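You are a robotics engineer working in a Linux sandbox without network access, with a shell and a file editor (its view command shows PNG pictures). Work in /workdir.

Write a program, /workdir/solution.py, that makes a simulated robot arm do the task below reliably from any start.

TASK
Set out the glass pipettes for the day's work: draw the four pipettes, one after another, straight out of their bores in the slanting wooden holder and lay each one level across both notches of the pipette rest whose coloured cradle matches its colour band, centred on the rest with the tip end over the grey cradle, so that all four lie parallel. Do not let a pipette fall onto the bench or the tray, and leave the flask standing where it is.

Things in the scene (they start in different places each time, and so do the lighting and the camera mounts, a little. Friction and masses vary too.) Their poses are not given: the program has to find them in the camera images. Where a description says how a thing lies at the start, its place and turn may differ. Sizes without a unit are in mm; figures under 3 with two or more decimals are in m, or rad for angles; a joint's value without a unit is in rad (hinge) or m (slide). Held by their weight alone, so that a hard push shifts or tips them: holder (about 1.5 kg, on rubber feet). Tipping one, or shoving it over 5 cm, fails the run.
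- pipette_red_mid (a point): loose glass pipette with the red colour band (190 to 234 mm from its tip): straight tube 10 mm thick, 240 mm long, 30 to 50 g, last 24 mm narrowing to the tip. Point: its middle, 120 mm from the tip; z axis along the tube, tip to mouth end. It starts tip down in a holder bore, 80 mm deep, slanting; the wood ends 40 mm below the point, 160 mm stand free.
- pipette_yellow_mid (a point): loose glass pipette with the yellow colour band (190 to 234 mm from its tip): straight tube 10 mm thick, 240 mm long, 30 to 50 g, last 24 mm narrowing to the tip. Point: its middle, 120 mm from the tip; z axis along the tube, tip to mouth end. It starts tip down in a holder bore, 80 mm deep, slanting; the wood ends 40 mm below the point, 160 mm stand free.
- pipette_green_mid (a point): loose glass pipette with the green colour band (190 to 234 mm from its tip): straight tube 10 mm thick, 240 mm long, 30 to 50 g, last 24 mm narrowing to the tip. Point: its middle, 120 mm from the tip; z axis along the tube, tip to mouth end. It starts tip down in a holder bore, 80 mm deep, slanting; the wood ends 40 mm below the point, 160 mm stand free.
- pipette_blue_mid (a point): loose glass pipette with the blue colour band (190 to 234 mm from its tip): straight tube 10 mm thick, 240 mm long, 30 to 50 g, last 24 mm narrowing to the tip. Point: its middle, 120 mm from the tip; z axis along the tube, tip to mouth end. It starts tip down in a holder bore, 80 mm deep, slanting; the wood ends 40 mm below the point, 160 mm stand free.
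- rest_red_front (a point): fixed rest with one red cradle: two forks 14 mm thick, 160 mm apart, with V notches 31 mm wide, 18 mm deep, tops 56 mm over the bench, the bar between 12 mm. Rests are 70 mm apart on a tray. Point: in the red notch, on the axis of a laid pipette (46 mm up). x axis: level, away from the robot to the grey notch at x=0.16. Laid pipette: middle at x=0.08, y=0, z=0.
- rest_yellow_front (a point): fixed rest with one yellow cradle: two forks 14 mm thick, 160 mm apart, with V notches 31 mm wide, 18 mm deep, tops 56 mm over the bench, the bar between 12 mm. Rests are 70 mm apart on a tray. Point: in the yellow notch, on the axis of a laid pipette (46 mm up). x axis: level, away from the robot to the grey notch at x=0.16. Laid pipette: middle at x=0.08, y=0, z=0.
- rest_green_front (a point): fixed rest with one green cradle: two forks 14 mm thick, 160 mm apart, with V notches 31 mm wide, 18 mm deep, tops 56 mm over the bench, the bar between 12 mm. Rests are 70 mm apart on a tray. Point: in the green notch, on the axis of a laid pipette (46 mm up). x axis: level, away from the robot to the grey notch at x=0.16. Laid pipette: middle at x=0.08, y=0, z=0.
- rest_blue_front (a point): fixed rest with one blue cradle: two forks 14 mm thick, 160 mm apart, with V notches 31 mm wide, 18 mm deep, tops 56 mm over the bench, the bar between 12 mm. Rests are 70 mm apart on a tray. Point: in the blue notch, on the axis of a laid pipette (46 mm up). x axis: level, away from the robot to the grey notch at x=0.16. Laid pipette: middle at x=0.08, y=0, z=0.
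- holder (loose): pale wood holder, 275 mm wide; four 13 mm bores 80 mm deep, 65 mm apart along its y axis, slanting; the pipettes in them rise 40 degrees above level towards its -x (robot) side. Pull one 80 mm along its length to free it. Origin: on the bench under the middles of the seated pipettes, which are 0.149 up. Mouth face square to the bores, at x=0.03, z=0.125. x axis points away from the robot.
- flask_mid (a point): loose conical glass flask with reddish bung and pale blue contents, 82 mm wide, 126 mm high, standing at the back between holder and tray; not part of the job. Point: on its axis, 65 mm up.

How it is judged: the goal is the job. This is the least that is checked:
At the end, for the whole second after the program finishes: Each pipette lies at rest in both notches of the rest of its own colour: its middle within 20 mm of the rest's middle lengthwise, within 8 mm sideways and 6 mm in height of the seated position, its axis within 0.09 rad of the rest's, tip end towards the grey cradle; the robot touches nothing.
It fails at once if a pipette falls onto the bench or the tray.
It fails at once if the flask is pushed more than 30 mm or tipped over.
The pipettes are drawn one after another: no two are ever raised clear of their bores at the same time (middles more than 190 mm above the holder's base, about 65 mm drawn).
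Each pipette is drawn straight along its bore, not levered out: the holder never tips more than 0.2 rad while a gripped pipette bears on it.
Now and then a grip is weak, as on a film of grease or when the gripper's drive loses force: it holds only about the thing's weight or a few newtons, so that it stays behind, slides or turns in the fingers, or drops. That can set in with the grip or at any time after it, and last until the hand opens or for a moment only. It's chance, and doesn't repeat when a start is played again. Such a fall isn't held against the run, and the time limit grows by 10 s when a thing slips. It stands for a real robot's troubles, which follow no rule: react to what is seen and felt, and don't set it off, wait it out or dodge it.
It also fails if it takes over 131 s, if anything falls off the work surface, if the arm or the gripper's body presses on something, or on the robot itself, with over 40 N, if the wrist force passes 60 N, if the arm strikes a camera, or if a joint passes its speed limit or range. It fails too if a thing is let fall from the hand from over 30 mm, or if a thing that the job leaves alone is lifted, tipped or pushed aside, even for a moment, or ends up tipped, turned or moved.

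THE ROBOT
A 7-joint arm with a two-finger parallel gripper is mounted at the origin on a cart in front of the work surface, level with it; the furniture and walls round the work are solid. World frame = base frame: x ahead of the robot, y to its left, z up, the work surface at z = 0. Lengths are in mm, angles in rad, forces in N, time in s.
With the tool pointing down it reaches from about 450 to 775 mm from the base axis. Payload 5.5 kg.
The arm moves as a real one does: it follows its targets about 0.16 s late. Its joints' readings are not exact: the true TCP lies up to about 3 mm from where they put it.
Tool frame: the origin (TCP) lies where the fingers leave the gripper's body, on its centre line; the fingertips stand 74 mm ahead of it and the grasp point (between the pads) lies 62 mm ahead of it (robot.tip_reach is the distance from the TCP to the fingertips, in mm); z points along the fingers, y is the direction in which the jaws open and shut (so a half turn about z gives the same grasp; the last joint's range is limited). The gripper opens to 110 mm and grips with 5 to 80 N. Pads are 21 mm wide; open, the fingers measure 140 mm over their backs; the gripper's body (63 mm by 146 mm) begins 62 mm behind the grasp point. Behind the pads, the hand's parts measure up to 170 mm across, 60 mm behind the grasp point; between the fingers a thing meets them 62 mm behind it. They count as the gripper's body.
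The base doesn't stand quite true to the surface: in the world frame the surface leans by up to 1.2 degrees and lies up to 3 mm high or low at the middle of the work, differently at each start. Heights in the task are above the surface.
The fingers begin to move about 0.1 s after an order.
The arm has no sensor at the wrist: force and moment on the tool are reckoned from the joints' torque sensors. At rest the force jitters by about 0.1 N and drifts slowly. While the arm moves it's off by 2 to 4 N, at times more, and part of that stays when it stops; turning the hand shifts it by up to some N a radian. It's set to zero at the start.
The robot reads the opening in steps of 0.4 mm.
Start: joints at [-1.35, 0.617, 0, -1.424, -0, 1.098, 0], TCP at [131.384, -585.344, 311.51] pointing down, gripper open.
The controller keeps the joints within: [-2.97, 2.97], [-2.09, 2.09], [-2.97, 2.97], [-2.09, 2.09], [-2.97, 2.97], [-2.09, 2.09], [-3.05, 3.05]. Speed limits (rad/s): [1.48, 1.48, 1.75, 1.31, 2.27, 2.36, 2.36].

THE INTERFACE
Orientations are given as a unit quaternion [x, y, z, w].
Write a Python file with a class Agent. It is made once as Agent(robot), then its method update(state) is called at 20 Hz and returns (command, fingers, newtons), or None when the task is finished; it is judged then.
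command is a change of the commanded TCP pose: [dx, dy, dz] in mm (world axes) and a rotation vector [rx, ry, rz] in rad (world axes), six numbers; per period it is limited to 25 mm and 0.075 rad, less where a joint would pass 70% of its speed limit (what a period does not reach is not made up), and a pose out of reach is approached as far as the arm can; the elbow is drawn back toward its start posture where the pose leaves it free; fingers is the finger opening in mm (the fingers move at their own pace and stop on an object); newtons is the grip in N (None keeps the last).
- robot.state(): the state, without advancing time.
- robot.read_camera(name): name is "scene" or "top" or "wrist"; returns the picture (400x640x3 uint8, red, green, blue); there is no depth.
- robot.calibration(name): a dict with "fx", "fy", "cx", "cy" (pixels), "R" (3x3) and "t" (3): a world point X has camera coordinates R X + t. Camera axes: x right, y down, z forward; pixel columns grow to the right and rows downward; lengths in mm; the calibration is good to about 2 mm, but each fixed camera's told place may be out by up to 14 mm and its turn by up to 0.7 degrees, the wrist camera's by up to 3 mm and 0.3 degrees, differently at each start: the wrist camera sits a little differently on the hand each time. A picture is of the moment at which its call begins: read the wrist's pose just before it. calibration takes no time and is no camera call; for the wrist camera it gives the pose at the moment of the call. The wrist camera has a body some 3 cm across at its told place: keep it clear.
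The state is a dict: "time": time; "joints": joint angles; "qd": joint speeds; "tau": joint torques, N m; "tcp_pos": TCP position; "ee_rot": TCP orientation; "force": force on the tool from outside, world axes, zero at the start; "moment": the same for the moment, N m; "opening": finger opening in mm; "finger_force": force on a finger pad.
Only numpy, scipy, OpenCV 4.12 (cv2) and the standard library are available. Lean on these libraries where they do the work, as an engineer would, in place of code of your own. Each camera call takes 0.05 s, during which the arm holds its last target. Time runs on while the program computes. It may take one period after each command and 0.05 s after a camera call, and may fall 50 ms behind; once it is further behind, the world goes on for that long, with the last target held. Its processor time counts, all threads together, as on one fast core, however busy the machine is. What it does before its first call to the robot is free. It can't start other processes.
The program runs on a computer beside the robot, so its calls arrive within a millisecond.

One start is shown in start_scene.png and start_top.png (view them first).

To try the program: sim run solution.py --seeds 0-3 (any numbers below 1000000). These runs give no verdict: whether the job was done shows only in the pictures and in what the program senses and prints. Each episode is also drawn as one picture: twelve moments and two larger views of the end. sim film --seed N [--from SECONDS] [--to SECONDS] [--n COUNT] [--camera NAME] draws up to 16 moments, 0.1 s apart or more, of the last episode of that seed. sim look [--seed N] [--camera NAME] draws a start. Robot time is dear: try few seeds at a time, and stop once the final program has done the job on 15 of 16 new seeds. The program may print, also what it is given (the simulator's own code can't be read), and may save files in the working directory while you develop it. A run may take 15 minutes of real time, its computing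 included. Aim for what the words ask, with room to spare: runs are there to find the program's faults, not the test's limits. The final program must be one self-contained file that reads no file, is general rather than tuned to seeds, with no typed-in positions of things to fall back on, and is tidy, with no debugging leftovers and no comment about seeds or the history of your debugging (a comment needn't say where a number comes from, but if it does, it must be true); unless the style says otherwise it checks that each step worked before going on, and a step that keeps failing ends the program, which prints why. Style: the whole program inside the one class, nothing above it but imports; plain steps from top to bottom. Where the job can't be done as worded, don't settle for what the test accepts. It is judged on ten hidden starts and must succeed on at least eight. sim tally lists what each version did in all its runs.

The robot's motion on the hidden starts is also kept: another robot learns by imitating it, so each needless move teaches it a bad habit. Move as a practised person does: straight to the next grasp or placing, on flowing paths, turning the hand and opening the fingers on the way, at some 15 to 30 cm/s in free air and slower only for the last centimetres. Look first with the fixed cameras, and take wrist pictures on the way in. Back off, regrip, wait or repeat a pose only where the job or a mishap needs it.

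View /workdir/start_scene.png

View /workdir/start_top.png

```bash
cd /workdir; ls -la; sim --help; sim run --help; sim look --help; sim film --help; nproc; python3 -c "import sys;print(sys.version)"; pip list 2>/dev/null
```

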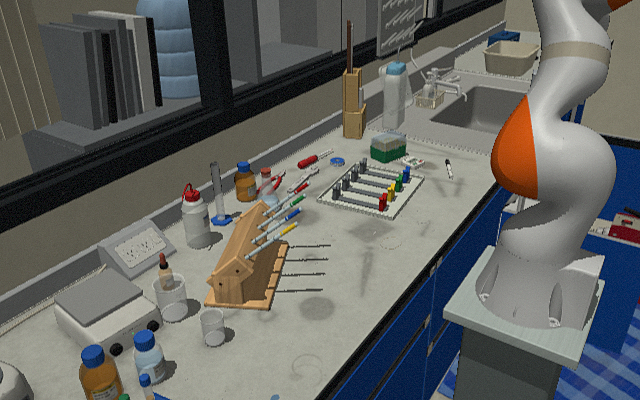

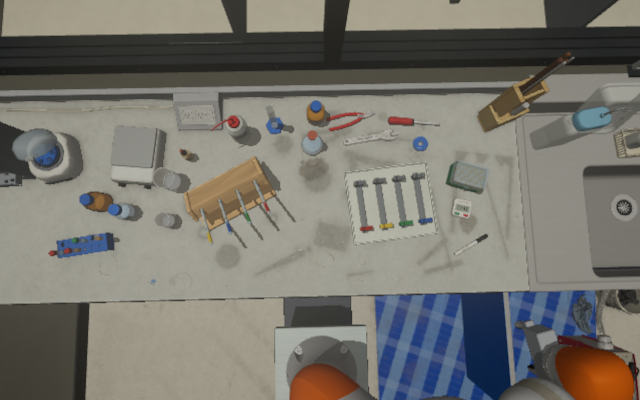

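```text
total 752
drwxr-xr-x  3 agent agent   4096 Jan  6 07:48 .
drwxr-xr-x 23 root  root    4096 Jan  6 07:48 ..
drwxr-xr-x  2 agent agent   4096 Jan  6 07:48 pics
-rw-r--r--  1 agent agent 483987 Jan  1  1970 start_scene.png
-rw-r--r--  1 agent agent 270076 Jan  1  1970 start_top.png
usage: sim [-h] {run,look,film,tally} ...

positional arguments:
  {run,look,film,tally}

options:
  -h, --help            show this help message and exit
usage: sim run [-h] [--seeds SEEDS] [--film] program

positional arguments:
  program

options:
  -h, --help     show this help message and exit
  --seeds SEEDS
  --film
usage: sim look [-h] [--seed SEED] [--camera CAMERA]

options:
  -h, --help       show this help message and exit
  --seed SEED
  --camera CAMERA
usage: sim film [-h] [--seed SEED] [--from START] [--to STOP] [--n N]
                [--camera CAMERA]

options:
  -h, --help       show this help message and exit
  --seed SEED
  --from START
  --to STOP
  --n N
  --camera CAMERA
4
3.13.15 (main, Aug  5 2026, 12:25:43) [GCC 15.3.0]
```

```bash
cd /workdir; ls pics; for s in 1 2 3; do sim look --seed $s --camera top; done; sim look --seed 1 --camera wrist; sim look --seed 1; ls pics; python3 -c "import cv2,scipy,numpy;print(cv2.__version__,scipy.__version__)"; python3 -c "import matplotlib"
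```

```bash
cd /workdir; mkdir -p d; cat > probe.py <<'E'
import numpy as np, cv2, pickle, os, time
class Agent:
    def __init__(s, robot):
        s.r=robot
    def update(s, st):
        d={'st':st}
        for n in ['top','scene','wrist']:
            d[n]=(s.r.read_camera(n), s.r.calibration(n))
        print(st, [d[n][1] for n in ['top','scene','wrist']], [a for a in dir(s.r) if a[0]!='_'], s.r.tip_reach)
        pickle.dump(d,open('d/start_%d.pkl'%len([f for f in os.listdir('d') if f.startswith('start')]),'wb'))
        return None
E
sim run probe.py --seeds 0; ls d pics
```

```text
picture: /workdir/pics/look_1.png
picture: /workdir/pics/look_2.png
picture: /workdir/pics/look_3.png
picture: /workdir/pics/look_4.png
picture: /workdir/pics/look_5.png
look_1.png
look_2.png
look_3.png
look_4.png
look_5.png
4.12.0 1.16.1
Traceback (most recent call last):
  File "<string>", line 1, in <module>
    import matplotlib
ModuleNotFoundError: No module named 'matplotlib'
```

```text
seed 0: ran (1.45 s)
  peaks (forces smoothed over 0.04 s; joint_speed as a share of its limit): {'wrist_N': 0.03, 'joint_speed': 0.0}
  printed:
    {'time': 0.0, 'joints': array([-1.35000405e+00,  6.17297806e-01,  8.02274596e-06, -1.42439796e+00,
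           -2.10866378e-08,  1.09828728e+00,  7.93174876e-06]), 'qd': array([-1.50724501e-03, -6.02791796e-04, -8.19243354e-04, -9.80102781e-05,
            6.89743334e-04,  1.95799930e-03,  2.45596627e-04]), 'tau': array([-1.47360572e-01, -5.98885218e+01, -4.26653527e-01,  2.49244556e+01,
           -6.49630427e-01, -4.88935305e-02,  4.29468868e-02]), 'tcp_pos': array([ 131.38633217, -585.34742052,  311.51219843]), 'ee_rot': array([ 6.24899237e-01,  7.80704999e-01, -5.01111166e-04,  6.29763768e-04]), 'force': array([0., 0., 0.]), 'moment': array([-0.00371625, -0.00240381, -0.00558983]), 'finger_force': 0.0, 'opening': 110.39600000000002} [{'fx': 403.25750226021967, 'fy': 403.25750226021967, 'cx': 315.812489023183, 'cy': 192.8923482541588, 'R': array([[-0.00302727, -0.99994623, -0.0099179 ],
           [-0.99485829,  0.00401558, -0.10119711],
           [ 0.1012315 ,  0.00956056, -0.99481696]]), 't': array([  25.17655602,  623.1933272 , 1368.93895715])}, {'fx': 529.8197871135407, 'fy': 529.8197871135407, 'cx': 318.39865832278736, 'cy': 193.0637946293157, 'R': array([[-0.84741589, -0.53019881, -0.02784849],
           [-0.23645637,  0.42385124, -0.87432174],
           [ 0.47536796, -0.73432918, -0.48454716]]), 't': array([ 479.11486778,  230.39353787, 1290.84773414])}, {'fx': 281.934378246666, 'fy': 281.934378246666, 'cx': 322.8170167603483, 'cy': 197.194260902126, 'R': array([[-9.75367376e-01, -2.20586671e-01,  4.04792604e-05],
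           [-2.09799563e-01,  9.27726707e-01,  3.08718806e-01],
           [-6.81368074e-02,  3.01105759e-01, -9.51153351e-01]]), 't': array([ -9.51839556, 531.16485994, 566.84521146])}] ['Unreachable', 'calibration', 'read_camera', 'state', 'tip_reach'] 74.0
1 run
d:
start_0.pkl

pics:
look_1.png
look_2.png
look_3.png
look_4.png
look_5.png
```

View /workdir/pics/look_1.png

View /workdir/pics/look_2.png

View /workdir/pics/look_3.png

View /workdir/pics/look_4.png

View /workdir/pics/look_5.png

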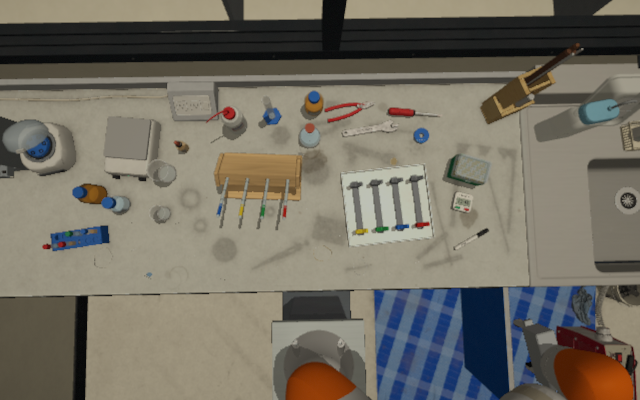

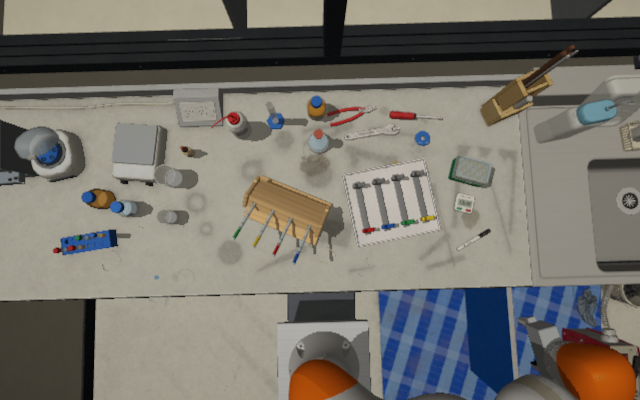

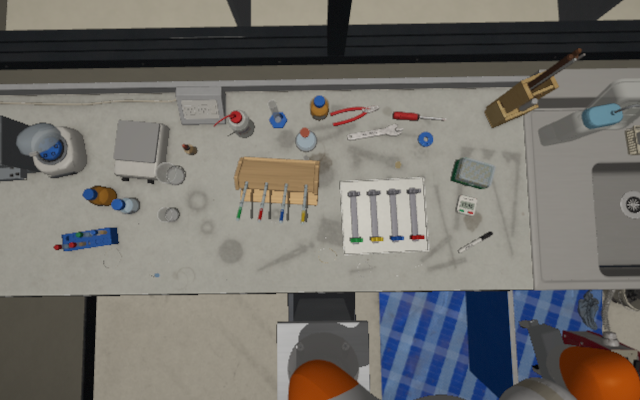

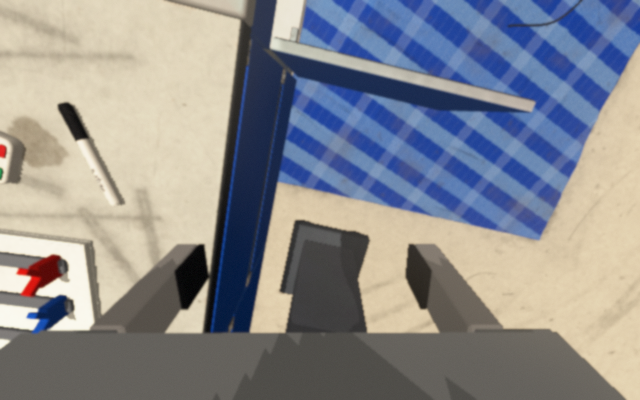

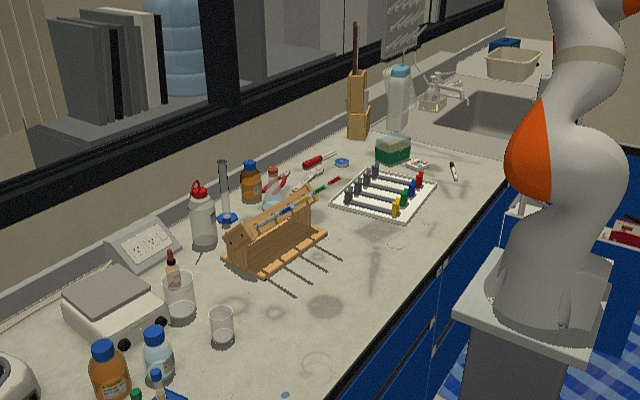

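```bash
cd /workdir; sed -i '/print(st/d' probe.py; sim run probe.py --seeds 1-7 | tail -3; cat > z.py <<'E'
import pickle,cv2,numpy as np
T=[];S=[]
for i in range(8):
    d=pickle.load(open(f'd/start_{i}.pkl','rb'))
    T.append(cv2.resize(d['top'][0][130:280,170:470,::-1],None,fx=3,fy=3,interpolation=cv2.INTER_CUBIC))
    S.append(cv2.resize(d['scene'][0][150:320,170:470,::-1],None,fx=3,fy=3,interpolation=cv2.INTER_CUBIC))
    from scipy.spatial.transform import Rotation as R
    Rt=R.from_quat(d['st']['ee_rot']).as_matrix();c=d['wrist'][1]
    print([(-d[n][1]['R'].T@d[n][1]['t']).round(0) for n in ['top','scene']], (Rt.T@(-c['R'].T@c['t']-d['st']['tcp_pos'])).round(1), R.from_matrix(c['R']@Rt).as_euler('xyz',degrees=True).round(2),c['fx'],c['cx'],c['cy'])
g=lambda L:np.vstack([np.hstack(L[i:i+2]) for i in range(0,len(L),2)])
cv2.imwrite('d/T.png',g(T));cv2.imwrite('d/S.png',g(S[:6]))
E
python3 z.py
```

View /workdir/d/T.png

View /workdir/d/S.png

```text
seed 7: ran (1.45 s)
  peaks (forces smoothed over 0.04 s; joint_speed as a share of its limit): {'wrist_N': 0.05, 'joint_speed': 0.0}
7 run
[array([ 481.,   10., 1425.]), array([-153., 1104.,  840.])] [-80.4  -8.4 -63.5] [-3.000e-02 -1.807e+01  9.010e+01] 281.934378246666 322.8170167603483 197.194260902126
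[array([ 459.,  -14., 1448.]), array([-164., 1108.,  838.])] [-80.4  -8.4 -63.5] [-3.000e-02 -1.807e+01  9.010e+01] 281.934378246666 322.8170167603483 197.194260902126
[array([ 450.,   -2., 1437.]), array([-165., 1128.,  820.])] [-80.4  -8.4 -63.5] [-3.000e-02 -1.807e+01  9.010e+01] 281.934378246666 322.8170167603483 197.194260902126
[array([ 494.,   19., 1413.]), array([-120., 1135.,  831.])] [-80.4  -8.4 -63.5] [-3.000e-02 -1.807e+01  9.010e+01] 281.934378246666 322.8170167603483 197.194260902126
[array([ 491.,   20., 1409.]), array([-133., 1145.,  857.])] [-80.4  -8.4 -63.5] [-3.000e-02 -1.807e+01  9.010e+01] 281.934378246666 322.8170167603483 197.194260902126
[array([ 452.,  -11., 1436.]), array([-142., 1132.,  842.])] [-80.4  -8.4 -63.5] [-3.000e-02 -1.807e+01  9.010e+01] 281.934378246666 322.8170167603483 197.194260902126
[array([ 476.,   -8., 1448.]), array([-122., 1145.,  866.])] [-80.4  -8.4 -63.5] [-3.000e-02 -1.807e+01  9.010e+01] 281.934378246666 322.8170167603483 197.194260902126
[array([ 457.,   -0., 1410.]), array([-177., 1113.,  829.])] [-80.4  -8.4 -63.5] [-3.000e-02 -1.807e+01  9.010e+01] 281.934378246666 322.8170167603483 197.194260902126
```

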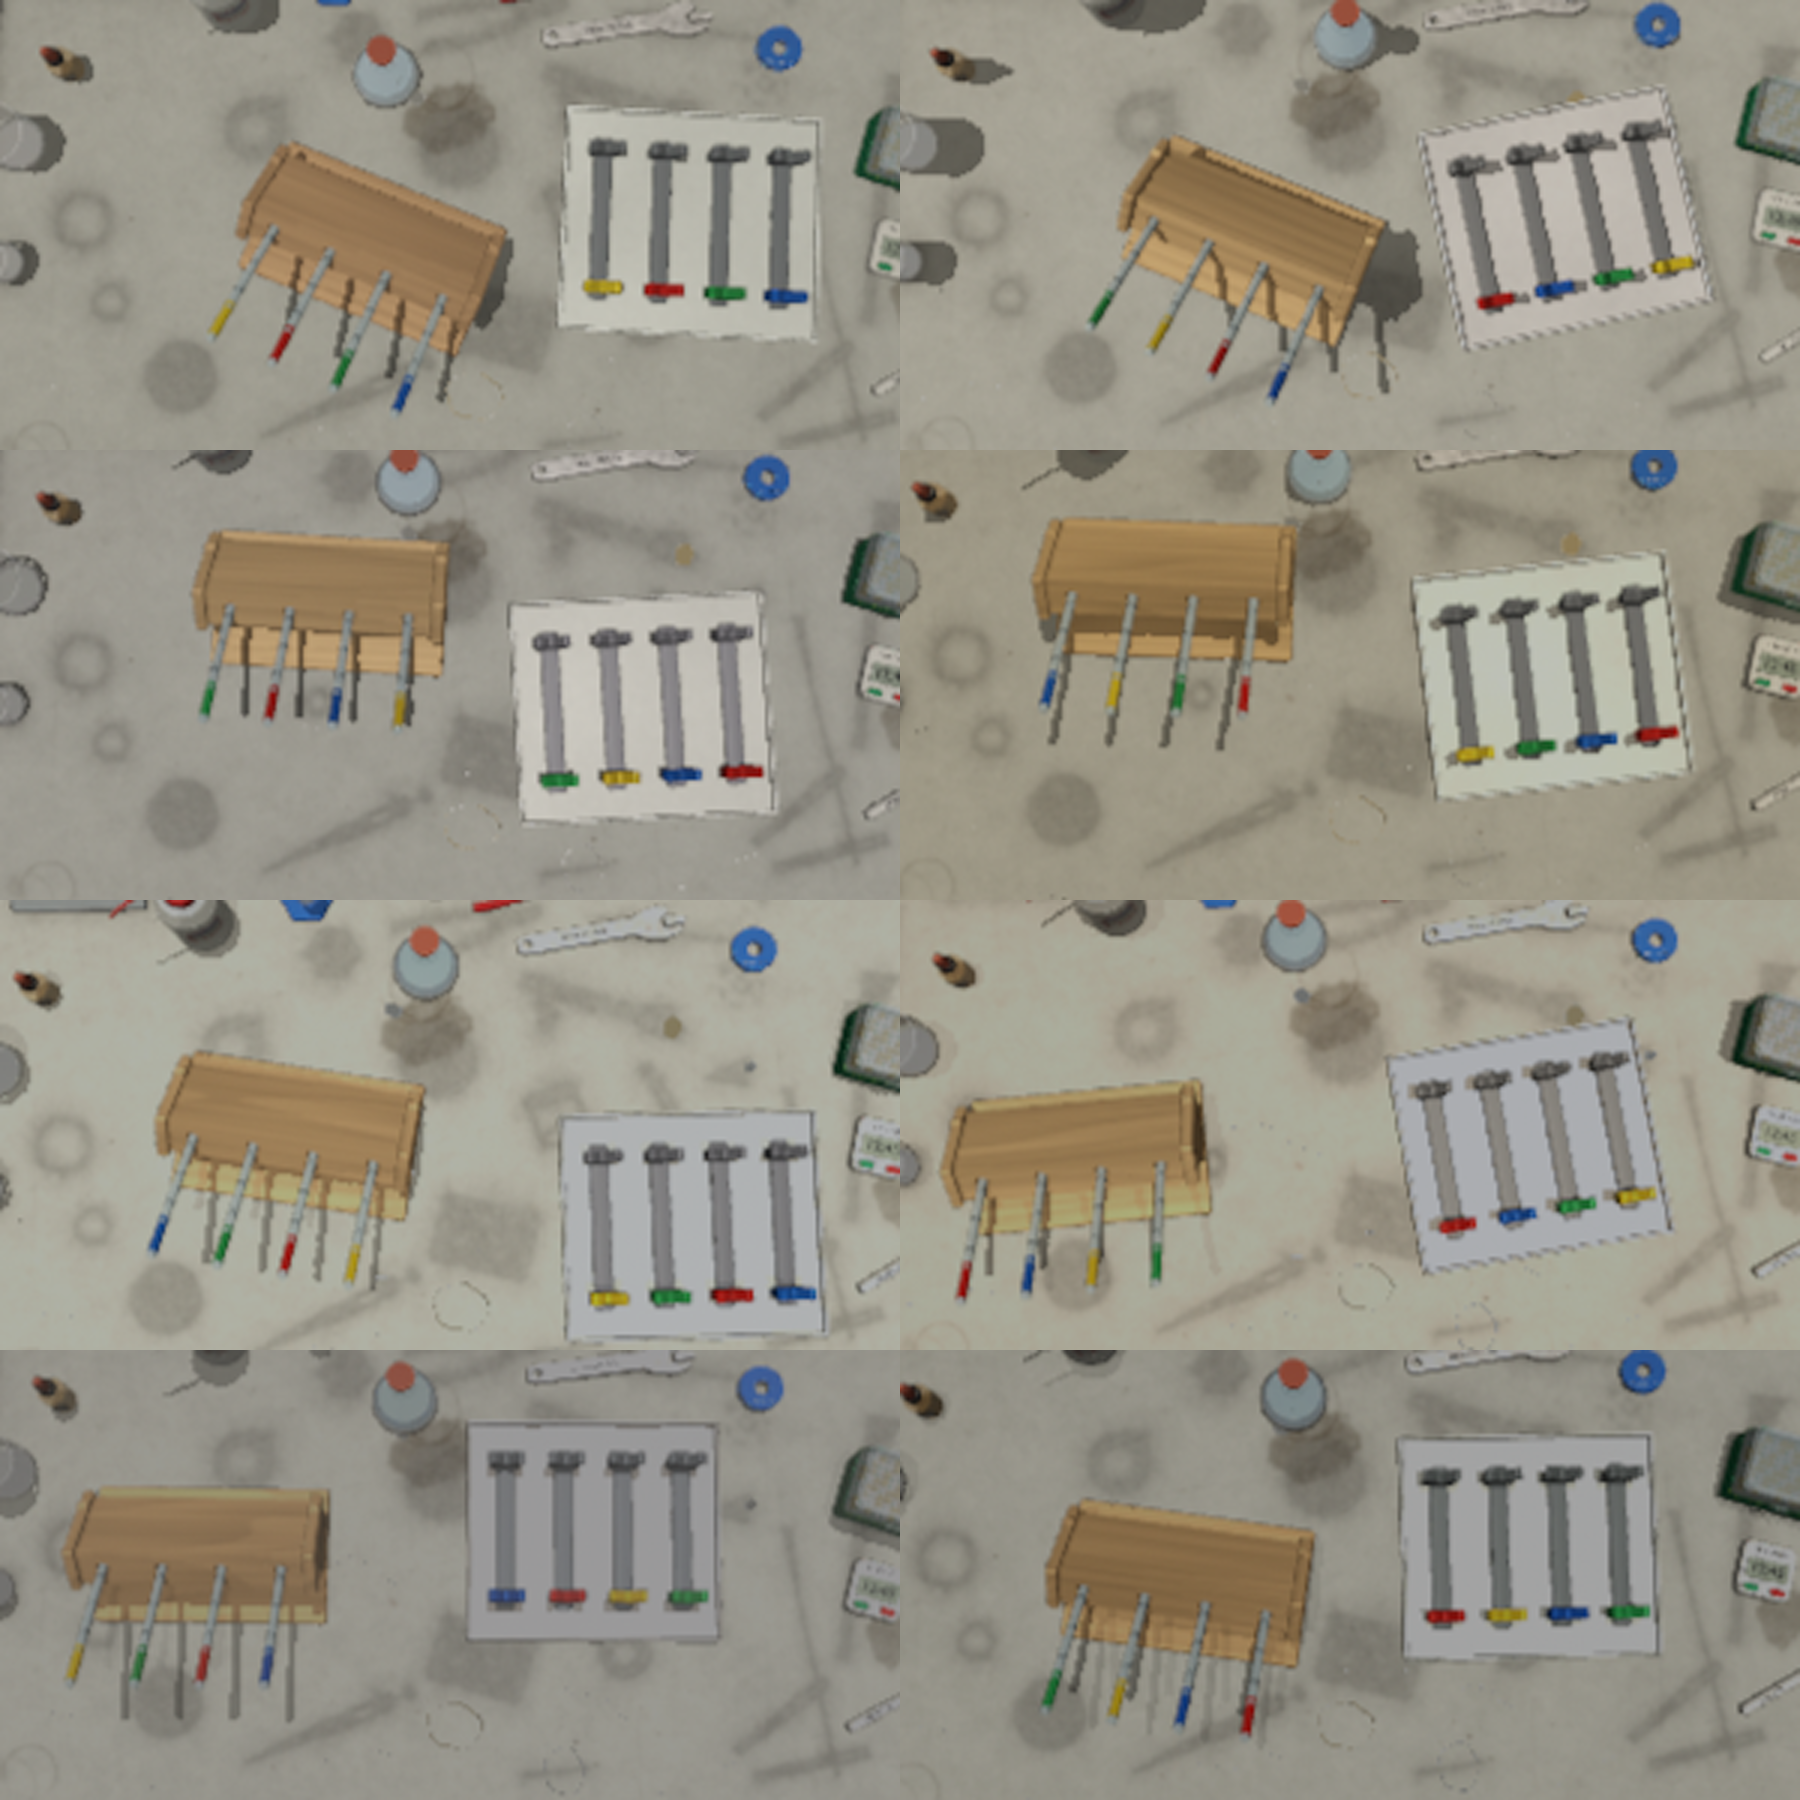

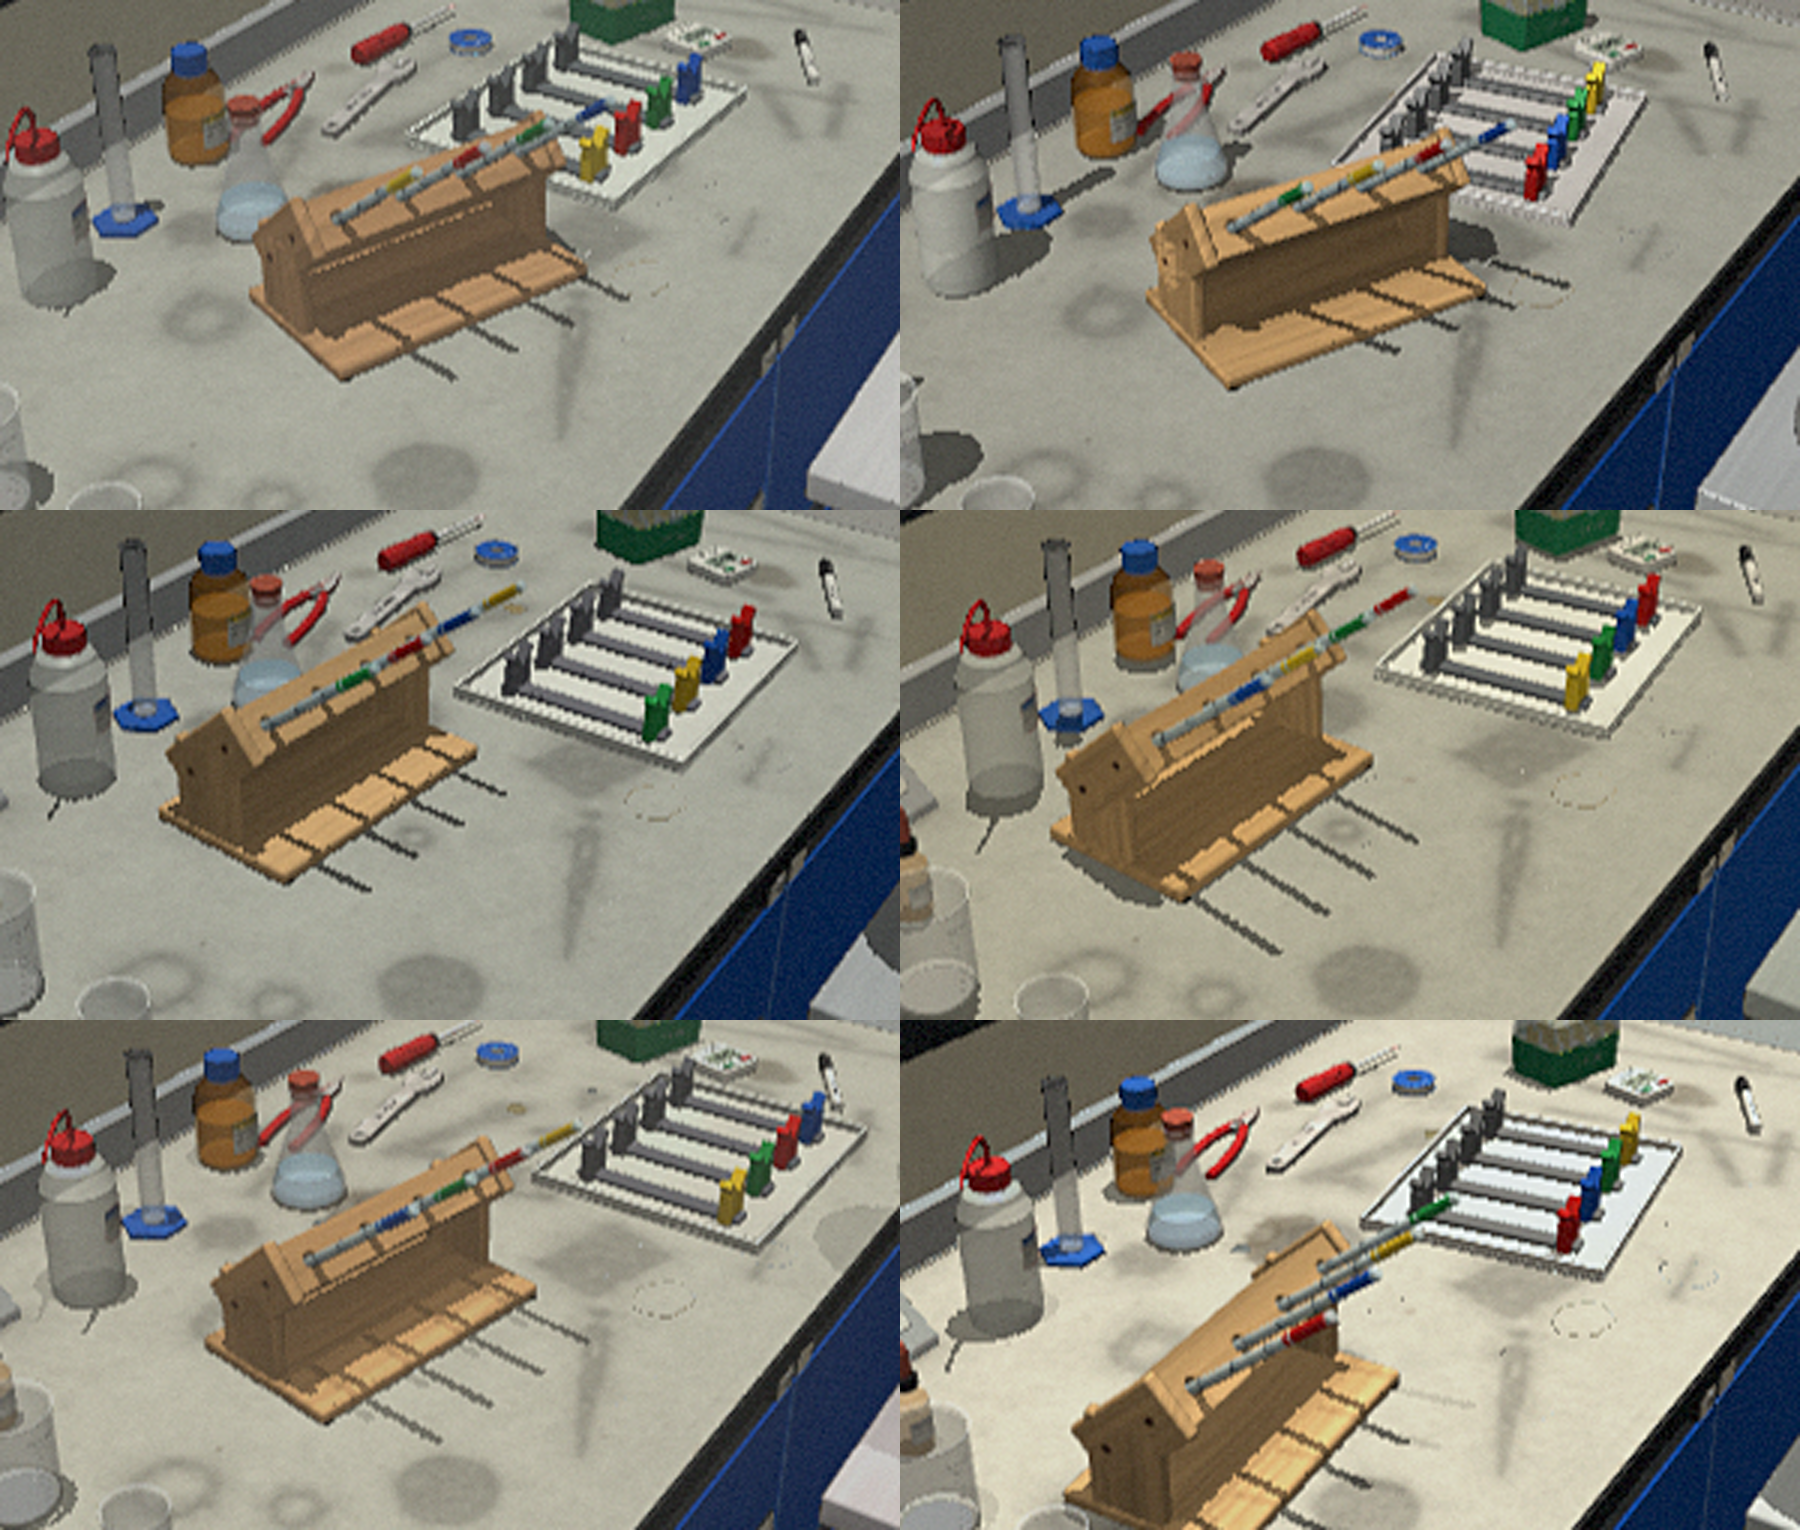

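```bash
cd /workdir; cat > vis.py <<'E'
import numpy as np, cv2, itertools
HUES={'red':(0,9),'yellow':(24.5,4.5),'green':(68,16),'blue':(111,9)}
def masks(img):
    hsv=cv2.cvtColor(img,cv2.COLOR_RGB2HSV)
    h=hsv[...,0].astype(float); out={}
    for c,(h0,w) in HUES.items():
        out[c]=((np.abs((h-h0+90)%180-90)<=w)&(hsv[...,1]>(140 if c in('yellow','red') else 110))&(hsv[...,2]>35)).astype(np.uint8)
    return out
def onplane(cal,uv,z):
    uv=np.atleast_2d(uv);o=-cal['R'].T@cal['t']
    d=np.c_[(uv[:,0]-cal['cx'])/cal['fx'],(uv[:,1]-cal['cy'])/cal['fy'],np.ones(len(uv))]@cal['R']
    return o+d*((z-o[2])/d[:,2])[:,None]
def rows(img,cal,z,pitch,along):
    B={}
    for c,m in masks(img).items():
        n,lab,st,ce=cv2.connectedComponentsWithStats(m)
        B[c]=[]
        for i in range(1,n):
            if 8<=st[i,4]<=120:
                v,u=np.nonzero(lab==i);P=onplane(cal,np.c_[u,v],z)[:,:2]
                if 300<P[0,0]<850 and abs(P[0,1])<600: B[c].append((P.mean(0),np.linalg.eigh(np.cov(P.T))[1][:,1],st[i,4]))
    best=[]
    for combo in itertools.product(*B.values()):
        P=np.array([b[0] for b in combo]);o=np.argsort(P[:,1]);Q=P[o]
        k=np.arange(4)-1.5;d=k@Q;d/=np.linalg.norm(d)
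        e=np.abs(Q-Q.mean(0)-np.outer(k*pitch,d)).max()
        if e<15 and (np.mean([abs(b[1]@d) for b in combo])>.7)==along: best.append((e,Q.mean(0),np.arctan2(-d[0],d[1]),[list(B)[i] for i in o],[b[2] for b in combo]))
    return sorted(best,key=lambda b:b[0])
if __name__=='__main__':
    import pickle
    for i in range(8):
        d=pickle.load(open(f'd/start_{i}.pkl','rb'))
        print(i,rows(*d['top'],208,65,False)[:2],'\n ',rows(*d['top'],42,70,True)[:2])
E
python3 vis.py | sed 's/np.float64//g;s/np.int32//g'
```

```text
0 [((0.8981790449108757), array([437.42860268, 148.85722487]), (-0.39328205943761185), ['blue', 'green', 'red', 'yellow'], [(23), (23), (23), (25)])] 
  [((1.9647722276277335), array([ 504.92187011, -267.25180759]), (-0.056651832714160966), ['blue', 'green', 'red', 'yellow'], [(42), (42), (44), (53)])]
1 [((0.8583396784576109), array([435.15029486, 167.10368426]), (-0.4221400355547853), ['blue', 'red', 'yellow', 'green'], [(20), (20), (17), (22)])] 
  [((1.4724314927020146), array([ 491.73111616, -266.78509602]), (0.16888275453193982), ['yellow', 'green', 'blue', 'red'], [(41), (48), (42), (45)])]
2 [((0.7083010928744253), array([513.5383377 , 141.14760514]), (-0.05547136331030936), ['yellow', 'blue', 'red', 'green'], [(19), (22), (19), (20)])] 
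  [((0.6820962984958925), array([ 437.47475675, -238.07425894]), (0.032643006428669144), ['red', 'blue', 'yellow', 'green'], [(43), (45), (43), (43)])]
3 [((0.44370263854514747), array([518.01865034, 208.97922058]), (-0.05633384509035665), ['red', 'green', 'yellow', 'blue'], [(23), (24), (22), (23)])] 
  [((1.787117627619736), array([ 456.10301112, -238.18728901]), (0.08750565352150719), ['red', 'blue', 'green', 'yellow'], [(45), (47), (42), (46)])]
4 [((0.7642234782328643), array([450.05560404, 191.90027796]), (-0.18642228906041308), ['yellow', 'red', 'green', 'blue'], [(23), (22), (21), (26)])] 
  [((0.9041089088719332), array([ 375.27913327, -281.41309632]), (-0.010241847677854566), ['blue', 'red', 'green', 'yellow'], [(48), (48), (47), (50)])]
5 [((0.817345212366726), array([410.57718835, 289.45064706]), (0.07012922882889303), ['green', 'yellow', 'blue', 'red'], [(22), (25), (26), (22)])] 
  [((2.891162669511459), array([ 462.95419084, -227.36551097]), (0.13799813351931645), ['yellow', 'green', 'blue', 'red'], [(40), (42), (39), (43)])]
6 [((1.0839796066934388), array([445.70464241, 266.76604793]), (0.010220349234156665), ['blue', 'red', 'green', 'yellow'], [(19), (20), (14), (18)])] 
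  [((1.2470425068305957), array([ 534.83181668, -188.96718622]), (0.020289001704033246), ['green', 'yellow', 'red', 'blue'], [(26), (31), (32), (38)])]
7 [((0.4931873695576705), array([418.36342477, 174.07037215]), (-0.1495281876832893), ['red', 'blue', 'yellow', 'green'], [(26), (26), (24), (25)])] 
  [((1.1112627541120617), array([ 508.63458492, -238.47652905]), (0.011816100308316011), ['green', 'blue', 'yellow', 'red'], [(43), (40), (43), (45)])]
```

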